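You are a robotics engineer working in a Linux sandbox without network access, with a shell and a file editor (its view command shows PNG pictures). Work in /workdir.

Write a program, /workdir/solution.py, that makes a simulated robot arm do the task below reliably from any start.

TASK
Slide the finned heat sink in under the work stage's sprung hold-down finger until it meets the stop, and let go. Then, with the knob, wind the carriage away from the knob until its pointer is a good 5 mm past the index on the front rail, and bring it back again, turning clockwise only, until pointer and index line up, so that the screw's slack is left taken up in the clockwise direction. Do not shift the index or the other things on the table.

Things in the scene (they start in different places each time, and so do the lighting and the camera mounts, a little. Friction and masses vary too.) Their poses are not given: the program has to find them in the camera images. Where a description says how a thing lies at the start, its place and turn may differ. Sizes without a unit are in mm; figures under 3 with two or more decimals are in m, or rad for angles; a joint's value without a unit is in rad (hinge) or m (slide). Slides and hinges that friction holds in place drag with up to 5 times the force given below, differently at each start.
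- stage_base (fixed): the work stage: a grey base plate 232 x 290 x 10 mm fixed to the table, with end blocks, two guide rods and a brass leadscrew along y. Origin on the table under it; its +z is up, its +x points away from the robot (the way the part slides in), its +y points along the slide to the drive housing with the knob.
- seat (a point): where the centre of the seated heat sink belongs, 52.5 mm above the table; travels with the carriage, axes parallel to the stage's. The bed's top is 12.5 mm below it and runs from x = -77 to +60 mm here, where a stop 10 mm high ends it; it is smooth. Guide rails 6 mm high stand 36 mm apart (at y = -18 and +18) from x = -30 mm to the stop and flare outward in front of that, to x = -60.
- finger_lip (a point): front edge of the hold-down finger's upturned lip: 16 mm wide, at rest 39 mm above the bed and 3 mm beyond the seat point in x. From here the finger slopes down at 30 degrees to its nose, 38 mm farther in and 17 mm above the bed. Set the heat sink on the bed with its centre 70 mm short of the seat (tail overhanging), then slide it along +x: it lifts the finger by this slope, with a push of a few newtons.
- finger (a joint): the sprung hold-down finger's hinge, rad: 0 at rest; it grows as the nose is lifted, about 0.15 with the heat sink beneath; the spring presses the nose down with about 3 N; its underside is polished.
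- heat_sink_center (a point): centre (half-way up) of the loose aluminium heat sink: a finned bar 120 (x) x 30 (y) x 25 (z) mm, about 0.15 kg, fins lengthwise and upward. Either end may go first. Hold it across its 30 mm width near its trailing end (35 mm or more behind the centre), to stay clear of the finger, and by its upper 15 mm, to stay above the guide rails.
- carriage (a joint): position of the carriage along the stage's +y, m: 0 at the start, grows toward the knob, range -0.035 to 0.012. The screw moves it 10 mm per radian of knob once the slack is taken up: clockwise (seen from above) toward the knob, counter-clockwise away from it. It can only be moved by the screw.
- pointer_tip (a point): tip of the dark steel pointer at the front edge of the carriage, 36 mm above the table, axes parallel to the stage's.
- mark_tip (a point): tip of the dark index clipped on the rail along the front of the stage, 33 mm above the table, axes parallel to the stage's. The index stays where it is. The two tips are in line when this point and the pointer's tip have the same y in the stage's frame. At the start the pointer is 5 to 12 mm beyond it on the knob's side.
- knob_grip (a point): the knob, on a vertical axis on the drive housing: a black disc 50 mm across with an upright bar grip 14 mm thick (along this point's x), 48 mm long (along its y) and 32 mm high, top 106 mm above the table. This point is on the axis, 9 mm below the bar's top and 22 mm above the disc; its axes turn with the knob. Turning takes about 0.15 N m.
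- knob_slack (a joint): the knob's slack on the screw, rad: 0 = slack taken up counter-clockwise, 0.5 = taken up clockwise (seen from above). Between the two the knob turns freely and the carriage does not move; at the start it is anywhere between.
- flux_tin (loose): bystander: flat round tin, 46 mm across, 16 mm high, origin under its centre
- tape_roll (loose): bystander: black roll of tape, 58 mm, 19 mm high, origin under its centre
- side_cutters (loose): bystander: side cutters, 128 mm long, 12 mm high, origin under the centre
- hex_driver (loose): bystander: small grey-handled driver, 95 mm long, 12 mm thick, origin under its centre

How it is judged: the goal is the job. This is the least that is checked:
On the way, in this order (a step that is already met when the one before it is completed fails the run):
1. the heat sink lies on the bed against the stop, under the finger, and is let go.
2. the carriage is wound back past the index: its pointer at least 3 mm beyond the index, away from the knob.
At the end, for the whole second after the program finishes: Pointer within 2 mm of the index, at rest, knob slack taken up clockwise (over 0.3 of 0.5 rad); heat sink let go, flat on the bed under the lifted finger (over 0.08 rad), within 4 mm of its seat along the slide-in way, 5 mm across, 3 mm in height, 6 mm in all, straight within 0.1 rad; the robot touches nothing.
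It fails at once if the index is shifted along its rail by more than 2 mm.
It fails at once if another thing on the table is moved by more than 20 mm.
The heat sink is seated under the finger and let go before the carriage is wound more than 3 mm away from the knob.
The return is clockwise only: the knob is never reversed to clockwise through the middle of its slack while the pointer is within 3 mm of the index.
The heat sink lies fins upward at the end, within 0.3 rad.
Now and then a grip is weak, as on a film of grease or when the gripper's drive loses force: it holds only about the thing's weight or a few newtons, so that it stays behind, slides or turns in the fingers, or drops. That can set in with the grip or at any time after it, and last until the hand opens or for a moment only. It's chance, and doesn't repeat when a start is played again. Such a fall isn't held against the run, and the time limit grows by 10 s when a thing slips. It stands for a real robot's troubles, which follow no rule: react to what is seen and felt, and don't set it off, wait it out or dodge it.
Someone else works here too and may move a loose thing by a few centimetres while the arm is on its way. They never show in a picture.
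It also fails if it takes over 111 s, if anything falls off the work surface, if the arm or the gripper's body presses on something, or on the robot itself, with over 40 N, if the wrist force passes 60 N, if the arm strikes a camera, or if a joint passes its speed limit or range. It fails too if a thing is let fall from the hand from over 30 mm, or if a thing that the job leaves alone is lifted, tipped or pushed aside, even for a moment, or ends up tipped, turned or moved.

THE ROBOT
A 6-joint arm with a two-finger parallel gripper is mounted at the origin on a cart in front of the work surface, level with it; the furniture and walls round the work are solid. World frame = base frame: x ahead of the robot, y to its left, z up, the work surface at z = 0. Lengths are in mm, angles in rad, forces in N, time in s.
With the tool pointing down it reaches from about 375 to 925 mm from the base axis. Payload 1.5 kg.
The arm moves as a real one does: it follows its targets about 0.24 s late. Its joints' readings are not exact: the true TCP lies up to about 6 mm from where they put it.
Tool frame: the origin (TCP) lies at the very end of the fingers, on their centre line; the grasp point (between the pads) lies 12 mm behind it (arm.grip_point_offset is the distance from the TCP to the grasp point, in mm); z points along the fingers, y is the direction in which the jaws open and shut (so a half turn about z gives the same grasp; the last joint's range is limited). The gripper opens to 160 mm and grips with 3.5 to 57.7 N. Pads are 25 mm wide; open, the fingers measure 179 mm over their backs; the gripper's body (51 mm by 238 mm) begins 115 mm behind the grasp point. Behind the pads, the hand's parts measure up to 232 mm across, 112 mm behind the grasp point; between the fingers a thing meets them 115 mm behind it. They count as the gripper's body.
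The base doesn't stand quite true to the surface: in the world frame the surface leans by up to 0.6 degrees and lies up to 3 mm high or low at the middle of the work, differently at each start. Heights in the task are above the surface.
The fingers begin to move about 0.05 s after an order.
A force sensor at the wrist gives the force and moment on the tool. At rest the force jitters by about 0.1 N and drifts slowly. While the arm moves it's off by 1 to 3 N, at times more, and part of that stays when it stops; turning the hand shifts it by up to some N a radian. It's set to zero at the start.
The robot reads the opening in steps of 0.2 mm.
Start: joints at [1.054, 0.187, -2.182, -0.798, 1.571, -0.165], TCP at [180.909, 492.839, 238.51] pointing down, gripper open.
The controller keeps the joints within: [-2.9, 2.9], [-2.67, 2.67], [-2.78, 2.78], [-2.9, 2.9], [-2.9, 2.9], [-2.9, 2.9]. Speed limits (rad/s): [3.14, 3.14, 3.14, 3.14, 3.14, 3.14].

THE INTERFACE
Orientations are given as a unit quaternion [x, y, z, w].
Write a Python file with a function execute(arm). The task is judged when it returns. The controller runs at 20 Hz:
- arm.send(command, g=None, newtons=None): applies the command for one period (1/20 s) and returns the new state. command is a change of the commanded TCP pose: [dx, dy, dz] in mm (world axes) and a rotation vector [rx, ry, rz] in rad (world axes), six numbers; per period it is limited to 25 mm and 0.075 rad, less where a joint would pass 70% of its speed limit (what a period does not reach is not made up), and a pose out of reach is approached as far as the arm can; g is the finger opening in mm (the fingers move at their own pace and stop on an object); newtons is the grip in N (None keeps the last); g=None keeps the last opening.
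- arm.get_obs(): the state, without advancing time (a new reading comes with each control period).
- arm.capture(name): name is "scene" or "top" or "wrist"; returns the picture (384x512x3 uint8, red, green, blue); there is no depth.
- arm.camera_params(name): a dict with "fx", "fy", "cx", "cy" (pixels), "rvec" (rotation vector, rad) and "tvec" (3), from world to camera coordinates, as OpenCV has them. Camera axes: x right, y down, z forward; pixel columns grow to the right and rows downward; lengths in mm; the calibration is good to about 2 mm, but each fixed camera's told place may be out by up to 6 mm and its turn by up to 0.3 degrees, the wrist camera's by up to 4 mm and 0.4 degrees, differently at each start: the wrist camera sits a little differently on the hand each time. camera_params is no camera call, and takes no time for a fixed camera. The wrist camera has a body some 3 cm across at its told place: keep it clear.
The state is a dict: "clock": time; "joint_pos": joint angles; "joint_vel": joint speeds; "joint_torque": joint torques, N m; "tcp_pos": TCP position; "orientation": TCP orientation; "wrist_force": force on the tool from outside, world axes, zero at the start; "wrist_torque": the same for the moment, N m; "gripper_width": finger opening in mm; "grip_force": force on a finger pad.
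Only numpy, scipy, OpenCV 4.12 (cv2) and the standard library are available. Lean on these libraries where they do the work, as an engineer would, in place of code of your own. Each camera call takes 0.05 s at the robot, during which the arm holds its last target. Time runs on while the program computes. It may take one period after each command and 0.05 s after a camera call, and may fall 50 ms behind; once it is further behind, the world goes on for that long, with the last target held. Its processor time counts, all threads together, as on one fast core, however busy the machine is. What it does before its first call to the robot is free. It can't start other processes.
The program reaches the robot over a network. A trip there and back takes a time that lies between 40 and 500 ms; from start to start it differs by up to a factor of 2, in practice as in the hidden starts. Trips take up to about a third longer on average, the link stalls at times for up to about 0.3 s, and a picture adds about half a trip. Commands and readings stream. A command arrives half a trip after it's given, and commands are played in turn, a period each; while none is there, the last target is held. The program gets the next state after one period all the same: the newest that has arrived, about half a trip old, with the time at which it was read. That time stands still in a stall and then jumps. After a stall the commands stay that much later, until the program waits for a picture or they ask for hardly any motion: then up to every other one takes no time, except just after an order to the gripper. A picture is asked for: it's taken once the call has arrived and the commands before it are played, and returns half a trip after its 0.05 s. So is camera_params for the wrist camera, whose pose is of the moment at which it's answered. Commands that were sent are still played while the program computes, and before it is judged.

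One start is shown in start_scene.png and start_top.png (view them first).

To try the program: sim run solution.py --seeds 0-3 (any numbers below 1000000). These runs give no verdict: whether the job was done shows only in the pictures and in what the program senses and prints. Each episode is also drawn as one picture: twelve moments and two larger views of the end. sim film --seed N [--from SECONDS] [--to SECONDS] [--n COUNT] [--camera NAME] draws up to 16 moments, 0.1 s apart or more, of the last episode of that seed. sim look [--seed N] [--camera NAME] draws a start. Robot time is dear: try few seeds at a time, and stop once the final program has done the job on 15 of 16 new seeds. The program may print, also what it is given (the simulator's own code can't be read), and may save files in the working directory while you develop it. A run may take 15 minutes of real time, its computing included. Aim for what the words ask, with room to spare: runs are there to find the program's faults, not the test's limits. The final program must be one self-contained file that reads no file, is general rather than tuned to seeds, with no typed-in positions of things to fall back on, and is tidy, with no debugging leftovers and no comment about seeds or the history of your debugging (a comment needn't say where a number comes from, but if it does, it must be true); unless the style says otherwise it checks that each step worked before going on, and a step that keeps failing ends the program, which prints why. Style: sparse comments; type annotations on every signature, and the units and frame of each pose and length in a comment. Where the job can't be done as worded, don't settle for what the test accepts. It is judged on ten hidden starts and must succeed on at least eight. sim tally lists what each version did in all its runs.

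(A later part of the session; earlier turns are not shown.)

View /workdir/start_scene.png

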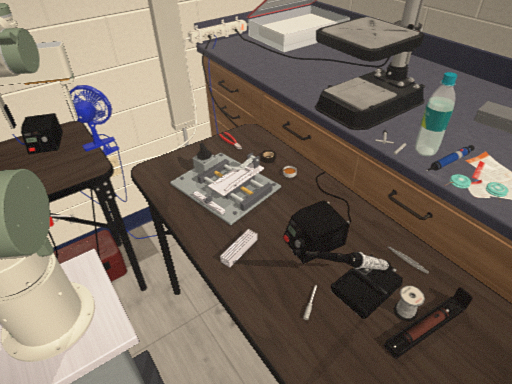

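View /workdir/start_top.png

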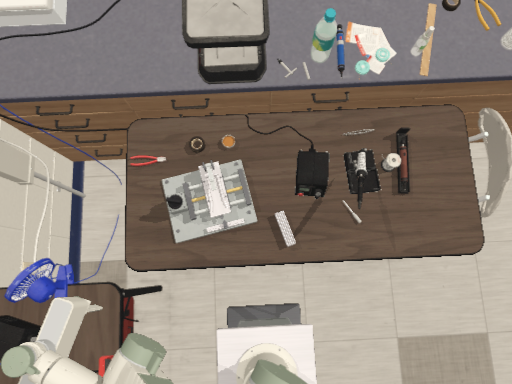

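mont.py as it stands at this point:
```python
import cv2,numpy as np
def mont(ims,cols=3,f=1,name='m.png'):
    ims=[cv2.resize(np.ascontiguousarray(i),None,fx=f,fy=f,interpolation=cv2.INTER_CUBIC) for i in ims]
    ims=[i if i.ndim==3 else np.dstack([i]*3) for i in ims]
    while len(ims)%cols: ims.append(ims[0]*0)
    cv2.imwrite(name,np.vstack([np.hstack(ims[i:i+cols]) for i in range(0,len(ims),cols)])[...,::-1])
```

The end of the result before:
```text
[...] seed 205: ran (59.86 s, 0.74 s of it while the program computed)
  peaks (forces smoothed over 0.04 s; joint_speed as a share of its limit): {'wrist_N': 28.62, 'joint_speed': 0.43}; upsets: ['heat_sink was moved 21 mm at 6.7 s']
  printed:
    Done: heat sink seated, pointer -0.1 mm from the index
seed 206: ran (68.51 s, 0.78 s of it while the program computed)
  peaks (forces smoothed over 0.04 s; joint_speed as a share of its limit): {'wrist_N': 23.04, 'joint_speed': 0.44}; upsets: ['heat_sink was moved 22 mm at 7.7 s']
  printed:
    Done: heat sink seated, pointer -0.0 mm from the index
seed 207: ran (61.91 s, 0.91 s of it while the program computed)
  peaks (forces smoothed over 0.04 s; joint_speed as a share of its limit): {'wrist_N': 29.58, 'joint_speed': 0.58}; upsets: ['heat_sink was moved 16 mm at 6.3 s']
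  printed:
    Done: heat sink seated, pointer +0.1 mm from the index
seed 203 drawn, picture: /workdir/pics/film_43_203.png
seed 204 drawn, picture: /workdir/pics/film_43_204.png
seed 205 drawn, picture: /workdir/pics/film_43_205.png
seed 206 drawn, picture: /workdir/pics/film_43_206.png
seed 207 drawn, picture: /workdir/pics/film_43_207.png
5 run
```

```bash
cd /workdir && cat > mont.py <<'E'
import sys,glob,cv2,numpy as np
rows=[]
for s in sys.argv[1:]:
    f=max(glob.glob(f'pics/film_*_{s}.png'),key=lambda p:int(p.split('_')[1]))
    im=cv2.imread(f)
    left=np.vstack([im[0:225,0:300],im[450:675,900:1200]])
    r=np.hstack([left,im[675:1125,100:500],im[675:1125,700:1200]])
    cv2.putText(r,s,(310,440),0,1,(0,255,255),2); rows.append(r)
cv2.imwrite('m.png',np.vstack(rows))
E
python3 mont.py 203 204 205 && cp m.png m1.png && python3 mont.py 206 207
```

View /workdir/m1.png

View /workdir/m.png

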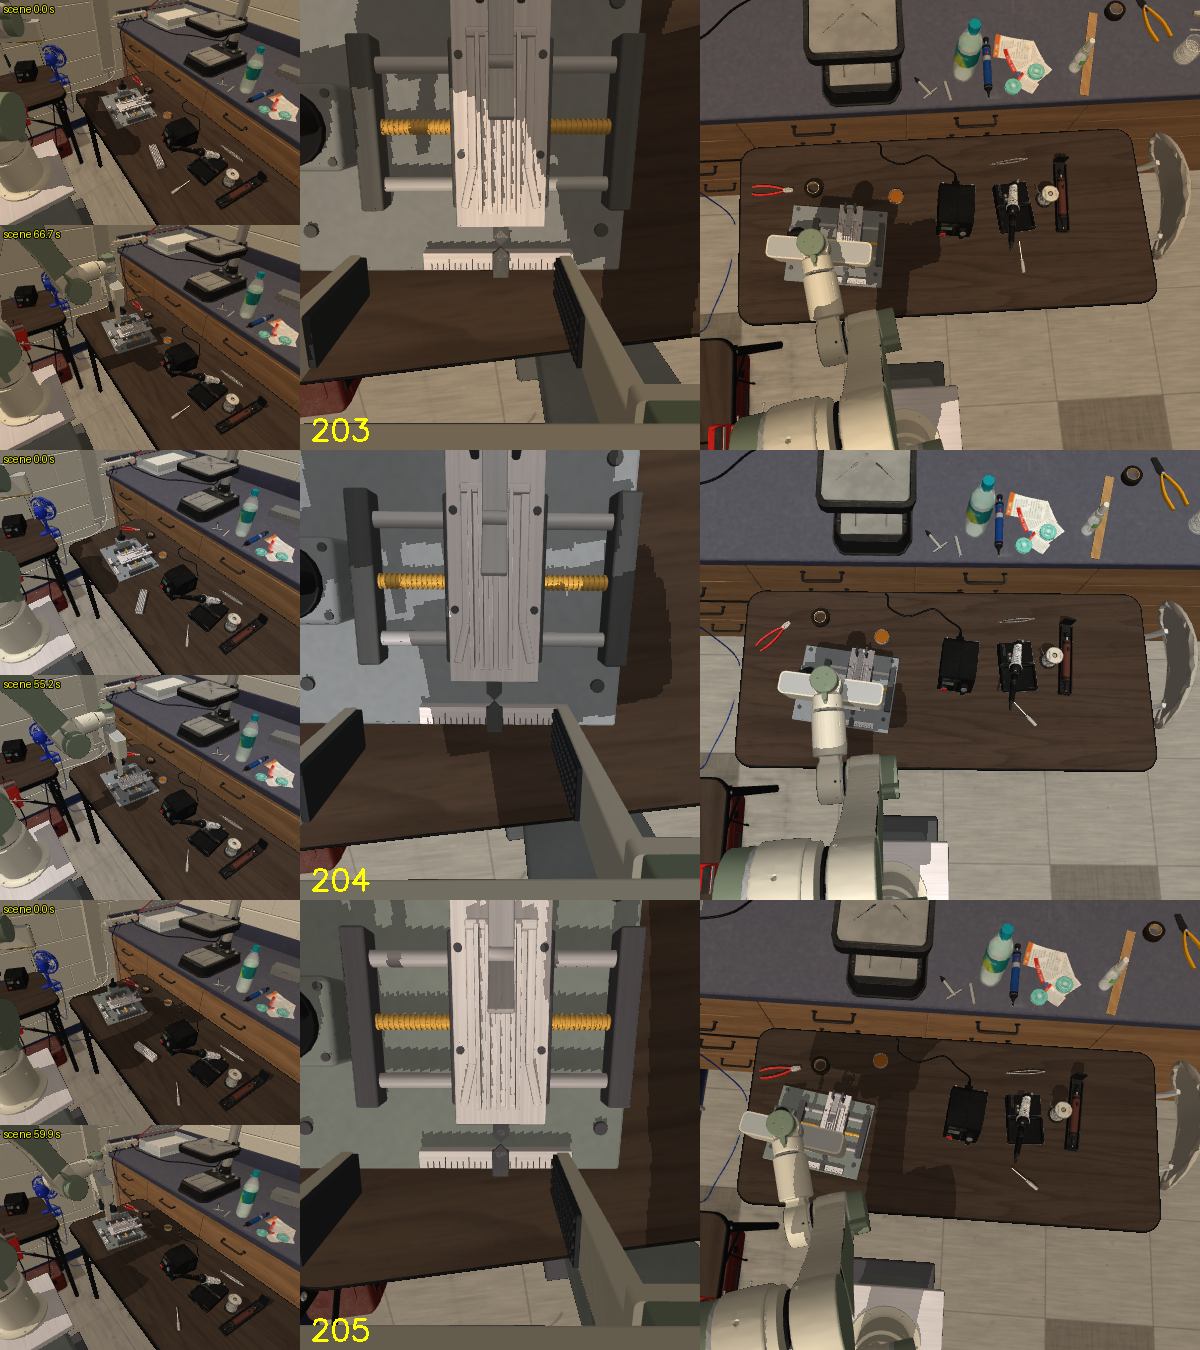

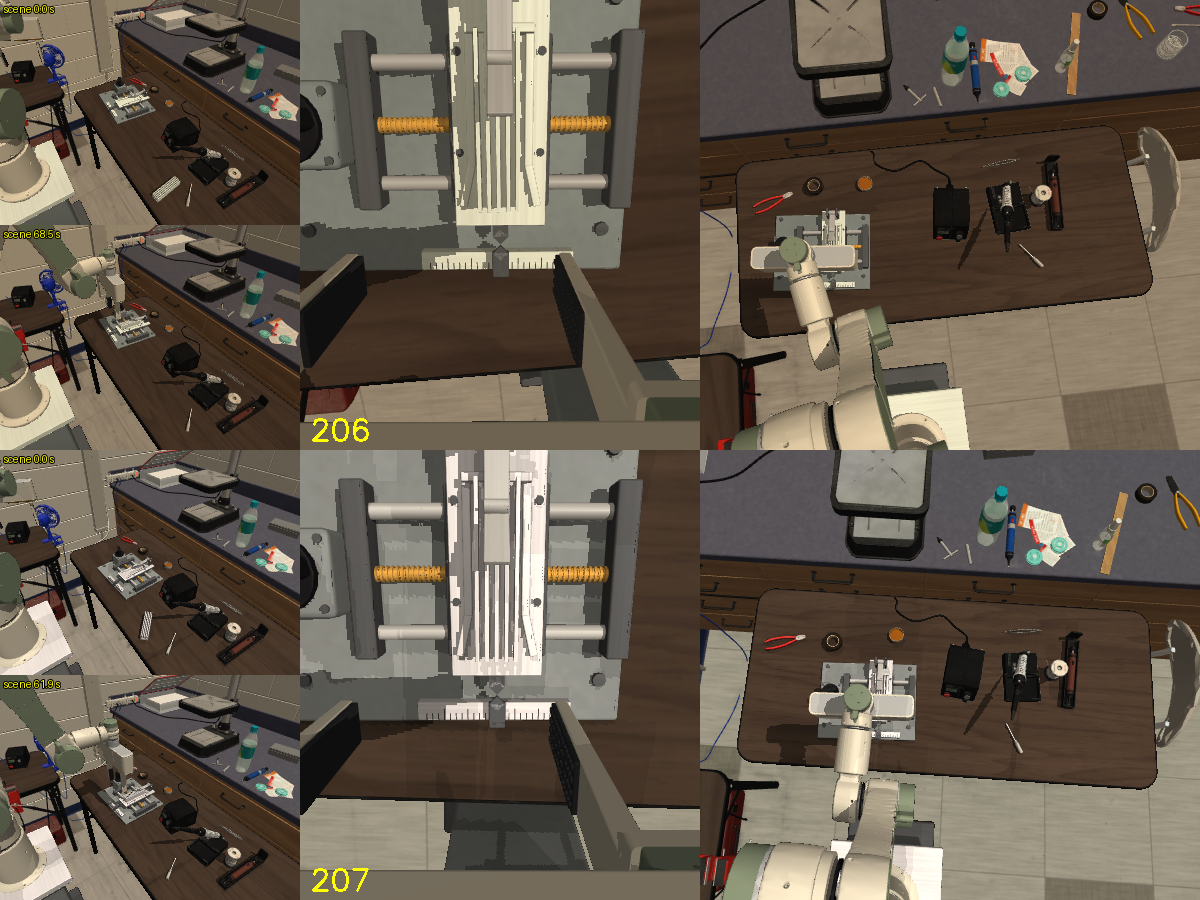

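```bash
cd /workdir && sim tally | tail -8; ls pics | grep -E '_2(0[89]|1[0-9])\.png'; sim run solution.py --seeds 208-211 && python3 mont.py 208 209 210 211
```

View /workdir/m.png

```text
version 8, dev.py: 3 runs, on seeds 20,26,31; peak wrist force 60 N, highest fall 0 mm, largest shift of a thing to be left alone 0 mm
version 9, dev.py: 10 runs, on seeds 26,31,100-107; peak wrist force 30 N, highest fall 0 mm, largest shift of a thing to be left alone 0 mm
version 10, inj1.py: 1 runs, on seeds 103; peak wrist force 2 N, highest fall 43 mm, largest shift of a thing to be left alone 0 mm
version 11, inj2.py: 1 runs, on seeds 108; peak wrist force 4 N, highest fall 679 mm, largest shift of a thing to be left alone 0 mm
version 12, inj3.py: 1 runs, on seeds 109; peak wrist force 24 N, highest fall 0 mm, largest shift of a thing to be left alone 0 mm
version 13, inj1.py: 1 runs, on seeds 103; peak wrist force 24 N, highest fall 40 mm, largest shift of a thing to be left alone 0 mm
version 14, inj2.py: 1 runs, on seeds 108; peak wrist force 36 N, highest fall 11 mm, largest shift of a thing to be left alone 0 mm
version 15, solution.py as it stands: 8 runs, on seeds 200-207; peak wrist force 30 N, highest fall 0 mm, largest shift of a thing to be left alone 0 mm
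seed 208: ran (59.47 s, 0.69 s of it while the program computed)
  peaks (forces smoothed over 0.04 s; joint_speed as a share of its limit): {'wrist_N': 27.44, 'joint_speed': 0.47}
  printed:
    Done: heat sink seated, pointer +0.2 mm from the index
seed 209: ran (56.35 s, 0.7 s of it while the program computed)
  peaks (forces smoothed over 0.04 s; joint_speed as a share of its limit): {'wrist_N': 24.88, 'joint_speed': 0.43}
  printed:
    Done: heat sink seated, pointer +0.3 mm from the index
seed 210: ran (60.22 s, 0.74 s of it while the program computed)
  peaks (forces smoothed over 0.04 s; joint_speed as a share of its limit): {'wrist_N': 23.33, 'joint_speed': 0.53}; upsets: ['heat_sink was moved 23 mm at 6.7 s']
  printed:
    Done: heat sink seated, pointer +0.3 mm from the index
seed 211: ran (28.07 s, 1.53 s of it while the program computed)
  peaks (forces smoothed over 0.04 s; joint_speed as a share of its limit): {'wrist_N': 1.78, 'joint_speed': 0.23}; upsets: ['heat_sink was moved 22 mm at 6.8 s']
  printed:
    Trying again: no grip on the heat sink keeps clear of the soldering gear
    Trying again: no grip on the heat sink keeps clear of the soldering gear
    Trying again: no grip on the heat sink keeps clear of the soldering gear
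    Stopped: no grip on the heat sink keeps clear of the soldering gear
seed 208 drawn, picture: /workdir/pics/film_47_208.png
seed 209 drawn, picture: /workdir/pics/film_47_209.png
seed 210 drawn, picture: /workdir/pics/film_47_210.png
seed 211 drawn, picture: /workdir/pics/film_47_211.png
4 run
```

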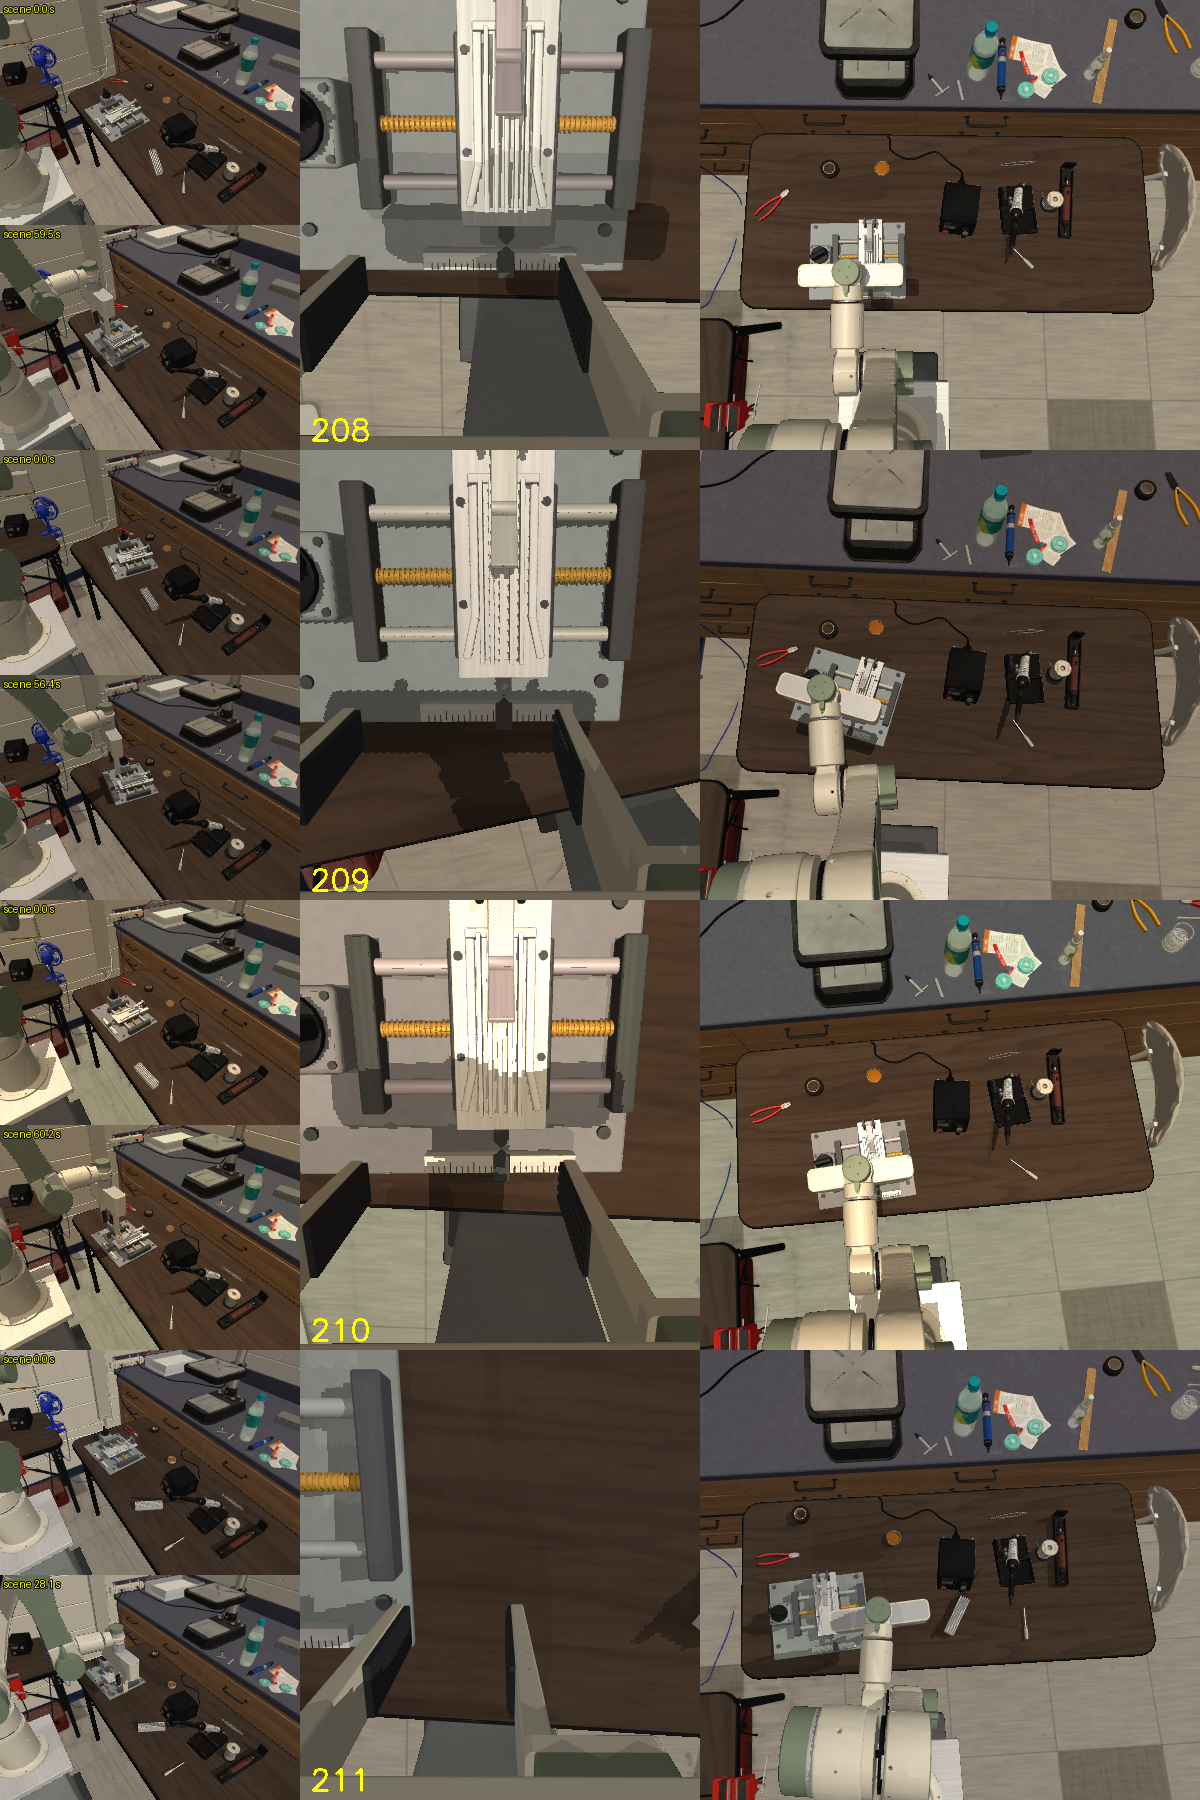

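```bash
cd /workdir && cat hook.py; echo ------; cat tp.py; echo -----; cat u.py; ls; ls d | tail -5
```

```text

import pickle
np.set_printoptions(suppress=True,precision=2,linewidth=170)
_R={'shots':[],'log':[],'marks':[],'views':[]}
class _Arm:
    def __init__(s,a): s.a=a; s.st=None
    def send(s,c,**k): s.st=s.a.send(c,**k); _R['log'].append(s.st); return s.st
    def get_obs(s): s.st=s.a.get_obs(); return s.st
    def camera_params(s,n): return s.a.camera_params(n)
    def capture(s,n): return s.a.capture(n)
def mark(*a):
    st=_A.st; _R['marks'].append((st['clock'],a[0])); print('%.1f'%st['clock'],'#%d'%(len(_R['views'])-1),*[round(float(x),2) if isinstance(x,float) else x for x in a],'| F',st['wrist_force'].round(1),'w %.1f'%st['gripper_width'])
def _wrap(name):
    f=getattr(Robot,name)
    def g(s,*a,**k):
        v=f(s,*a,**k); _R['views'].append((v.rgb.astype(np.uint8),v.intrinsics,v.camera,np.isnan(v.grey),s.tool,s.state['clock'],s.opening)); return v
    setattr(Robot,name,g)
_wrap('look');_wrap('look_from')
_execute=execute
def execute(arm):
    global _A
    _A=_Arm(arm)
    try: _execute(_A)
    finally:
        n='d/r%d.pk'%(int(_R['views'][0][0].sum())%10000); print(n); L=_R['log']; print('weak',[(round(b['clock'],1),round(b['grip_force'],1)) for a,b,c in zip(L,L[1:],L[5:]) if a['grip_force']>14 and b['grip_force']<.6*a['grip_force'] and c['gripper_width']<a['gripper_width']+5]); pickle.dump(_R,open(n,'wb'))
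def _log(name,fmt):
    f=globals()[name]
    def g(*a,**k):
        r=f(*a,**k); mark(name,*fmt(r,a)); return r
    globals()[name]=g
_log('measure_stage',lambda r,a:((inv(a[1].frame)@r.frame)[:3,3],float(r.carriage)))
_log('measure_index',lambda r,a:(r,))
_log('measure_bar',lambda r,a:(r,))
_log('measure_on_bed',lambda r,a:(r,_R.setdefault('bed',[]).append((len(_R['views'])-1,a[1].seat())) or ''))
_log('measure_sink',lambda r,a:(None,) if r is None else (r[:3,3],(inv(a[1])@r)[:3,3],float(stripiness(a[0],r,around(50,1)).mean())))
_log('plan_hold',lambda r,a:(r[1].width,float(r[1].tool[0,3]),float(-np.arcsin(r[1].tool[2,0])),yaw_of(r[0]),float(a[0].clearance(apply(r[0]@r[1].tool,r[1].points)).min())))
_touch=Robot.touch
def _t(s,w,*a):
    p=s.target[:3,3]; r=_touch(s,w,*a); mark('touch',r,float((s.target[:3,3]-p)@w/norm(w))); return r
Robot.touch=_t
_pg=plan_gate
def plan_gate(c,st):
    g=_pg(c,st); mark('gate',float((inv(st)@g)[0,3]),'iron',c.clearance(np.linspace((498,-314,181),(560,-332,139),4)).round(),int((c.distances[:,:,8:]==0).sum())); return g
------
from u import *
import time
from scipy.spatial import cKDTree
T1=cKDTree(grid(np.arange(580,730,4),np.arange(-245,-138,4),np.arange(0,101,4)).reshape(-1,3));T2=cKDTree(np.linspace((498,-314,181),(621,-349,98),40))
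base=[(524,-104,.4),(544,-100,.7),(428,-164,1.1),(472,-176,2.8),(468,-200,2.2),(468,-320,1.1),(388,-260,1.9),(512,-152,1),(508,-160,1.5),(432,-248,2.4),(456,-356,1.4),(510,-212,.9),(436,-328,1.1),(444,-212,.5),(436,-244,1.4),(476,-252,.6),(488,-188,.5),(448,-316,.3),(516,-200,1.8),(396,-276,1.7),(509,-329,2.07),(484,-204,1.7)]
rng=np.random.default_rng(0); out=[]
for f,st in (('s31',pose(518,71)),('s26',pose(573,225,0,.1)),('r1890',pose(576,76,0,.18)),('r9924',pose(600,180,0,-.24)),('r5177',pose(612,152))):
    R=load('d/%s.pk'%f); cl=Clutter(V(R,0),V(R,1),st); gate=plan_gate(cl,st); bed=st@pose(-66,-30,40)
    g=np.argwhere(cl.distances==0)*10+cl.origin; print(f,cl.clearance(T2.data[::4]),(g[:,2]>100).sum(),((g[:,2]>100)&(g[:,1]>-270)).sum())
    for k in range(88):
        b=np.array(base[k%22],float)+(k>21)*rng.uniform(-1,1,3)*[30,30,1.57]; sk=pose(b[0],b[1],0,b[2])
        if T1.query(apply(sk,SINK_POINTS))[0].min()<30 or over_plate(st,apply(sk,SINK_POINTS),30).any(): continue
        t=time.process_time()
        try: fr,h=plan_hold(cl,sk,gate,bed)
        except Failure: print(f,'none',b); continue
        hp=h.loaded_points; g=fr@h.tool
        c2,w2=plan_way(cl,raised(g,63),gate@h.tool,hp); t=time.process_time()-t
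        W=[g,raised(g,63),*w2]; pts=np.concatenate([apply(T,h.points) for a,b_ in zip(W,W[1:]) for T in between(a,b_,np.linspace(0,1,30))])
        d=min(T1.query(pts)[0].min(),T2.query(pts)[0].min()-8); pit=-np.arcsin(h.tool[2,0])
        out.append((d,h.width>50,h.tool[0,3],abs(pit),t,min((w@inv(h.tool))[0,3] for w in w2)))
        if d<8 or t>3: print(f,b,'d',round(d),h.width,h.tool[0,3],round(pit,2),round(c2),len(w2),round(t,2))
o=np.array(out); print(len(o),'min d',o[:,0].min(),'endwise',o[:,1].mean(),'offset',(o[:,2]!=0).mean(),'pitch',(o[:,3]>.1).mean(),'t',o[:,4].max())
print(np.percentile(o[:,5],[0,2,5,10,25]))
-----
from sol import *
from mont import *
import pickle
np.set_printoptions(suppress=True,precision=2,linewidth=170)
def load(f): return pickle.load(open(f,'rb'))
def V(R,i):
    im,K,c,h,tool,t,w=R['views'][i]; v=View(im,K,c); v.grey[h]=np.nan; v.tool=tool; return v
def ov(v,edges,box,f=5):
    x,y,w,h=box
    im=cv2.resize(v.rgb.astype(np.uint8)[y:y+h,x:x+w],None,fx=f,fy=f,interpolation=cv2.INTER_CUBIC)
    if edges is not None:
      for a,b in (((v.project(edges)-[x,y]+.5)*f-.5)*16).round().astype(int): cv2.line(im,tuple(a),tuple(b),(255,0,0),1,cv2.LINE_AA,4)
    return im
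base.py
chk.py
core.py
d
dev.py
e0.py
e1.py
e2.py
fitm.py
fitm2.py
flog.py
hook.py
hull.py
inj1.py
inj2.py
inj3.py
inject.py
m.png
m1.png
m2.png
mk.sh
mont.py
o
old.py
out.txt
out100.txt
p1.py
p2.py
p3.py
pics
show.py
sol.py
solution.py
start_scene.png
start_top.png
t1.py
t3.py
tb.py
th.py
tk.py
tp.py
u.py
s1.pk
s20.pk
s26.pk
s26b.pk
s31.pk
```

```bash
cd /workdir && mv mont.py ends.py && echo "" > mont.py && cat dev.py > peek.py && cat >> peek.py <<'E'
def _run(s): _R['job']=(s.stage.frame,s.sink,s.gate)
Job.run=_run
E
sim run peek.py --seeds 211
```

```text
seed 211: ran (6.42 s, 0.56 s of it while the program computed)
  peaks (forces smoothed over 0.04 s; joint_speed as a share of its limit): {'wrist_N': 1.78, 'joint_speed': 0.23}
  printed:
    4.6 #3 measure_stage [-0.17 -0.87  0.4 ] -30.0 | F [-0.1 -0.1 -0.1] w 160.0
    4.6 #3 measure_stage [-0.01  0.06 -0.09] -30.08 | F [-0.1 -0.1 -0.1] w 160.0
    4.6 #3 measure_index -41.46 | F [-0.1 -0.1 -0.1] w 160.0
    4.6 #3 gate -76.0 iron [ 6.  0.  3. 21.] 169 | F [-0.1 -0.1 -0.1] w 160.0
    Done: heat sink seated, pointer +11.4 mm from the index
    d/r8535.pk
    weak []
seed 211 drawn, picture: /workdir/pics/film_48_211.png
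1 run
```

```bash
cd /workdir && cat > t5.py <<'E'
from u import *
R=load('d/r8535.pk'); st,sk,gate=R['job']; print(st[:3,3],sk[:3,3],yaw_of(sk),gate[:3,3])
top=V(R,0); _,rough=match_look(top,STAGE_LOOK,around(.6,.06)); top.camera=pose(*st[:2,3]-rough[:2,3])@top.camera
print('corr',st[:2,3]-rough[:2,3])
cl=Clutter(top,V(R,1),st); print('front',cl.table_front)
print('sink clr',cl.clearance(apply(sk,SINK_POINTS)),cl.clearance(apply(raised(sk,63),SINK_POINTS)))
for x in (0,-30,-45):
  for p in (0,-.3,.3):
    h=Hold(tool_down(x,0,10,0,p),30); g=sk@h.tool; print(x,p,[round(float(cl.clearance(apply(raised(g,z),h.points)).min())) for z in (0,32,63)])
ims=[]
g=np.argwhere(cl.distances==0)*10+cl.origin
for v in (top,V(R,1)):
    c=v.project(np.array([[590,-200,50.]]))[0].astype(int); x,y=c[0]-100,c[1]-80
    im=ov(v,None,(x,y,200,160),4); im2=im.copy()
    for p in ((v.project(g)-[x,y]+.5)*4).astype(int): cv2.circle(im2,tuple(p),1,(255,0,0),-1)
    ims.append(np.hstack([im,im2]))
cv2.imwrite('m.png',np.vstack(ims)[...,::-1])
E
python3 t5.py
```

View /workdir/m.png

```text
[541.87 227.71   0.31] [ 484. -196.    0.] -0.48 [480.42  32.87  62.87]
corr [ 5.87 -0.29]
front 356.0
sink clr [120.19  98.06  76.26  54.71  34.64] [110.08  87.84  66.34  44.86  25.15]
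0 0 [33, 38, 38]
0 -0.3 [51, 52, 44]
0 0.3 [0, 2, 6]
-30 0 [36, 44, 62]
-30 -0.3 [69, 81, 74]
-30 0.3 [11, 19, 27]
-45 0 [43, 50, 66]
-45 -0.3 [81, 92, 89]
-45 0.3 [23, 32, 39]
```

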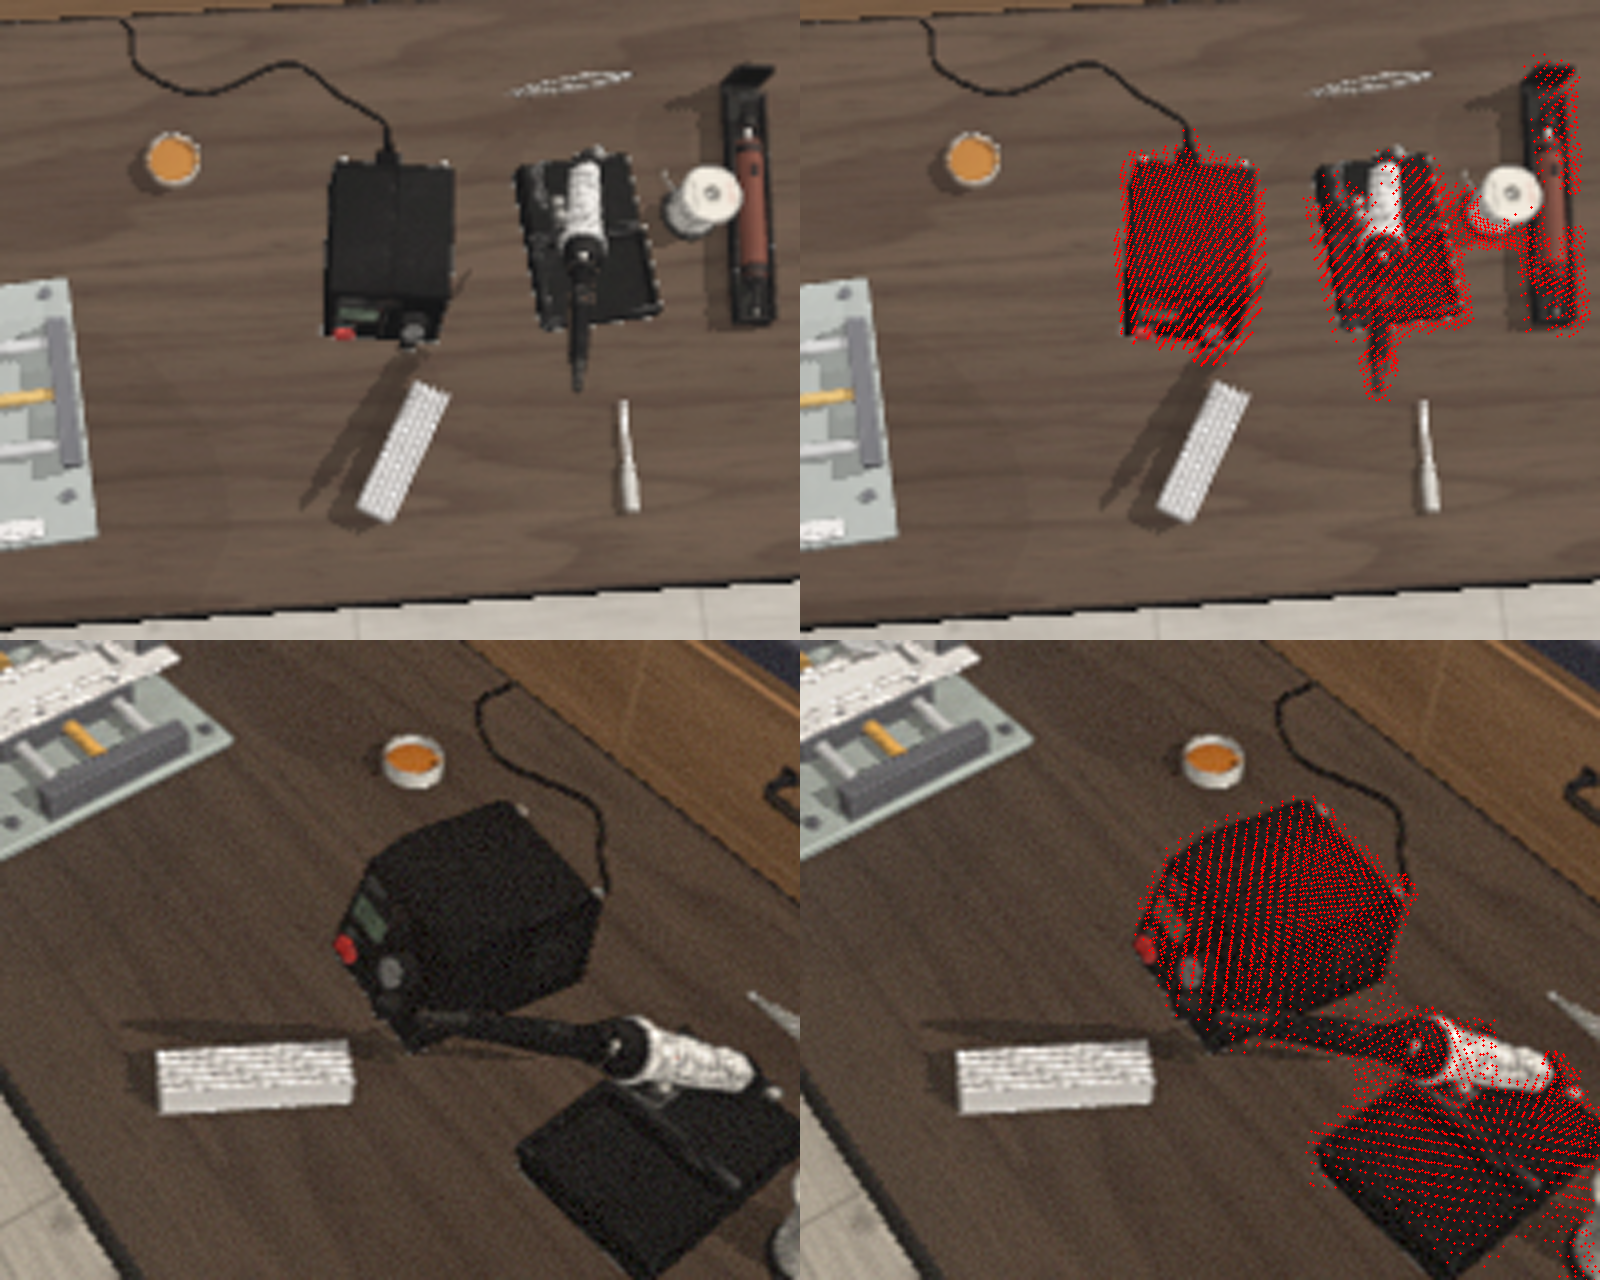

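```bash
cd /workdir && head -5 t5.py > t6.py && cat >> t6.py <<'E'
bed=st@pose(-66,-30,40); h=CENTRE_HOLD
print(hazard(cl,[sk@h.tool,gate@h.tool,bed@h.tool],h.points))
for T in (gate,bed):
    p=apply(T@h.tool,h.points); c=cl.clearance(p); print(c.min(),p[c.argmin()])
g=np.argwhere(cl.distances==0)*10+cl.origin; print(g[g[:,1]>-100])
try: print(plan_hold(cl,sk,gate,bed))
except Failure as e: print(e)
ims=[]
for v in (top,V(R,1)):
    im=ov(v,None,(0,0,512,384),2)
    for p in ((v.project(g)+.5)*2).astype(int): cv2.circle(im,tuple(p),1,(255,0,0),-1)
    ims.append(im)
cv2.imwrite('m.png',np.vstack(ims)[...,::-1])
E
python3 t6.py | head -80
```

View /workdir/m.png

```text
[541.87 227.71   0.31] [ 484. -196.    0.] -0.48 [480.42  32.87  62.87]
corr [ 5.87 -0.29]
front 356.0
[0. 0. 0.]
133.48334478257317 [515.29 -84.09 196.15]
155.14034912459095 [488.54 229.58  50.78]
[[520. 380.  30.]
 [530. 380.  30.]
 [540. 380.  30.]
 [550. 380.  30.]
 [560. 380.  30.]]
(array([[   0.89,    0.46,    0.  ,  484.  ],
       [  -0.46,    0.89,    0.  , -196.  ],
       [   0.  ,    0.  ,    1.  ,    0.  ],
       [   0.  ,    0.  ,    0.  ,    1.  ]]), Hold(tool=array([[ 1. ,  0. ,  0. ,  0. ],
       [ 0. , -1. , -0. ,  0. ],
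       [ 0. ,  0. , -1. , 10.5],
       [ 0. ,  0. ,  0. ,  1. ]]), width=30.0))
```

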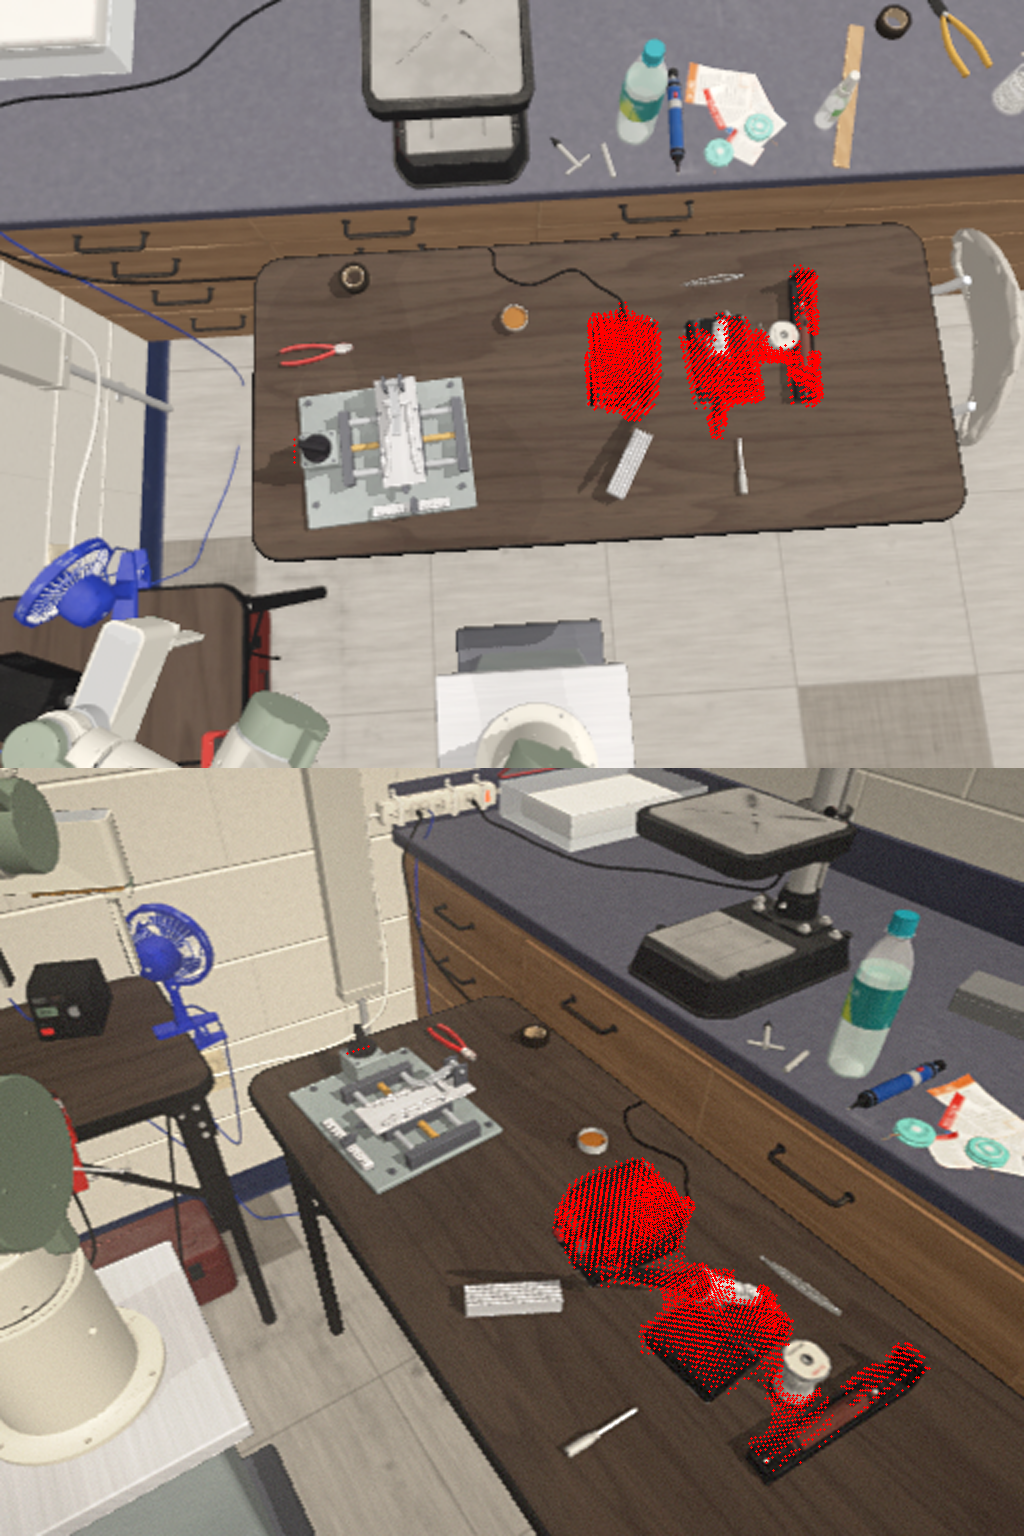

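View /workdir/pics/film_47_211.png

```bash
cd /workdir && head -5 t5.py > t6.py && cat >> t6.py <<'E'
bed=st@pose(-66,-30,40); h=CENTRE_HOLD
im=cv2.resize(cv2.imread('pics/film_47_211.png')[675:,600:,::-1],(512,384),interpolation=cv2.INTER_AREA)
v=View(im,top.intrinsics,top.camera); s,sk=match_look(v,SINK_LOOK,around(1.5,.12),lambda p:p[...,1]>-150); print(s,sk[:3,3],yaw_of(sk))
print('sink clr',cl.clearance(apply(sk,SINK_POINTS)),cl.clearance(apply(raised(sk,63),SINK_POINTS)))
for x in (0,-15,-30,-45):
  for p in (0,-.3):
    h=Hold(tool_down(x,0,10,0,p),30); g=sk@h.tool; print(x,p,[round(float(cl.clearance(apply(raised(g,z),h.points)).min())) for z in (0,32,63)])
try: print(plan_hold(cl,sk,gate,bed))
except Failure as e: print(e)
E
python3 t6.py
```

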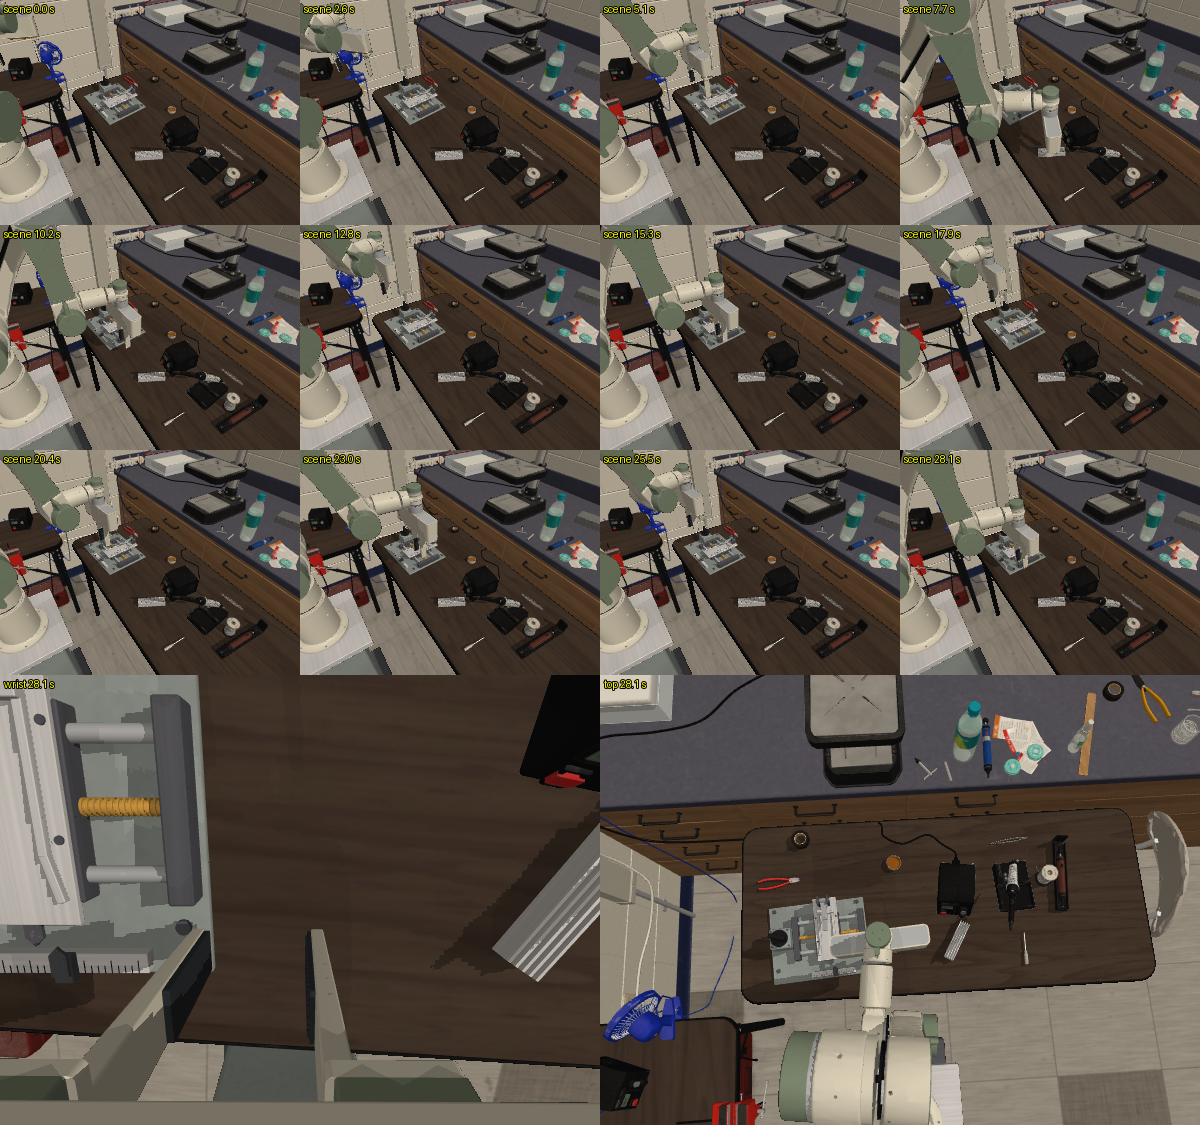

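```text
[541.87 227.71   0.31] [ 484. -196.    0.] -0.48 [480.42  32.87  62.87]
corr [ 5.87 -0.29]
front 356.0
0.90800541639328 [ 504. -160.    0.] -0.48
sink clr [111.73  88.07  64.36  40.96  19.17] [102.98  79.2   55.39  32.09  11.81]
0 0 [34, 36, 36]
0 -0.3 [49, 47, 47]
-15 0 [46, 51, 51]
-15 -0.3 [63, 62, 62]
-30 0 [59, 66, 66]
-30 -0.3 [78, 77, 76]
-45 0 [73, 81, 81]
-45 -0.3 [92, 92, 91]
(array([[   0.89,    0.46,    0.  ,  504.  ],
       [  -0.46,    0.89,    0.  , -160.  ],
       [   0.  ,    0.  ,    1.  ,    0.  ],
       [   0.  ,    0.  ,    0.  ,    1.  ]]), Hold(tool=array([[ 1. ,  0. ,  0. ,  0. ],
       [ 0. , -1. , -0. ,  0. ],
       [ 0. ,  0. , -1. , 10.5],
       [ 0. ,  0. ,  0. ,  1. ]]), width=30.0))
```

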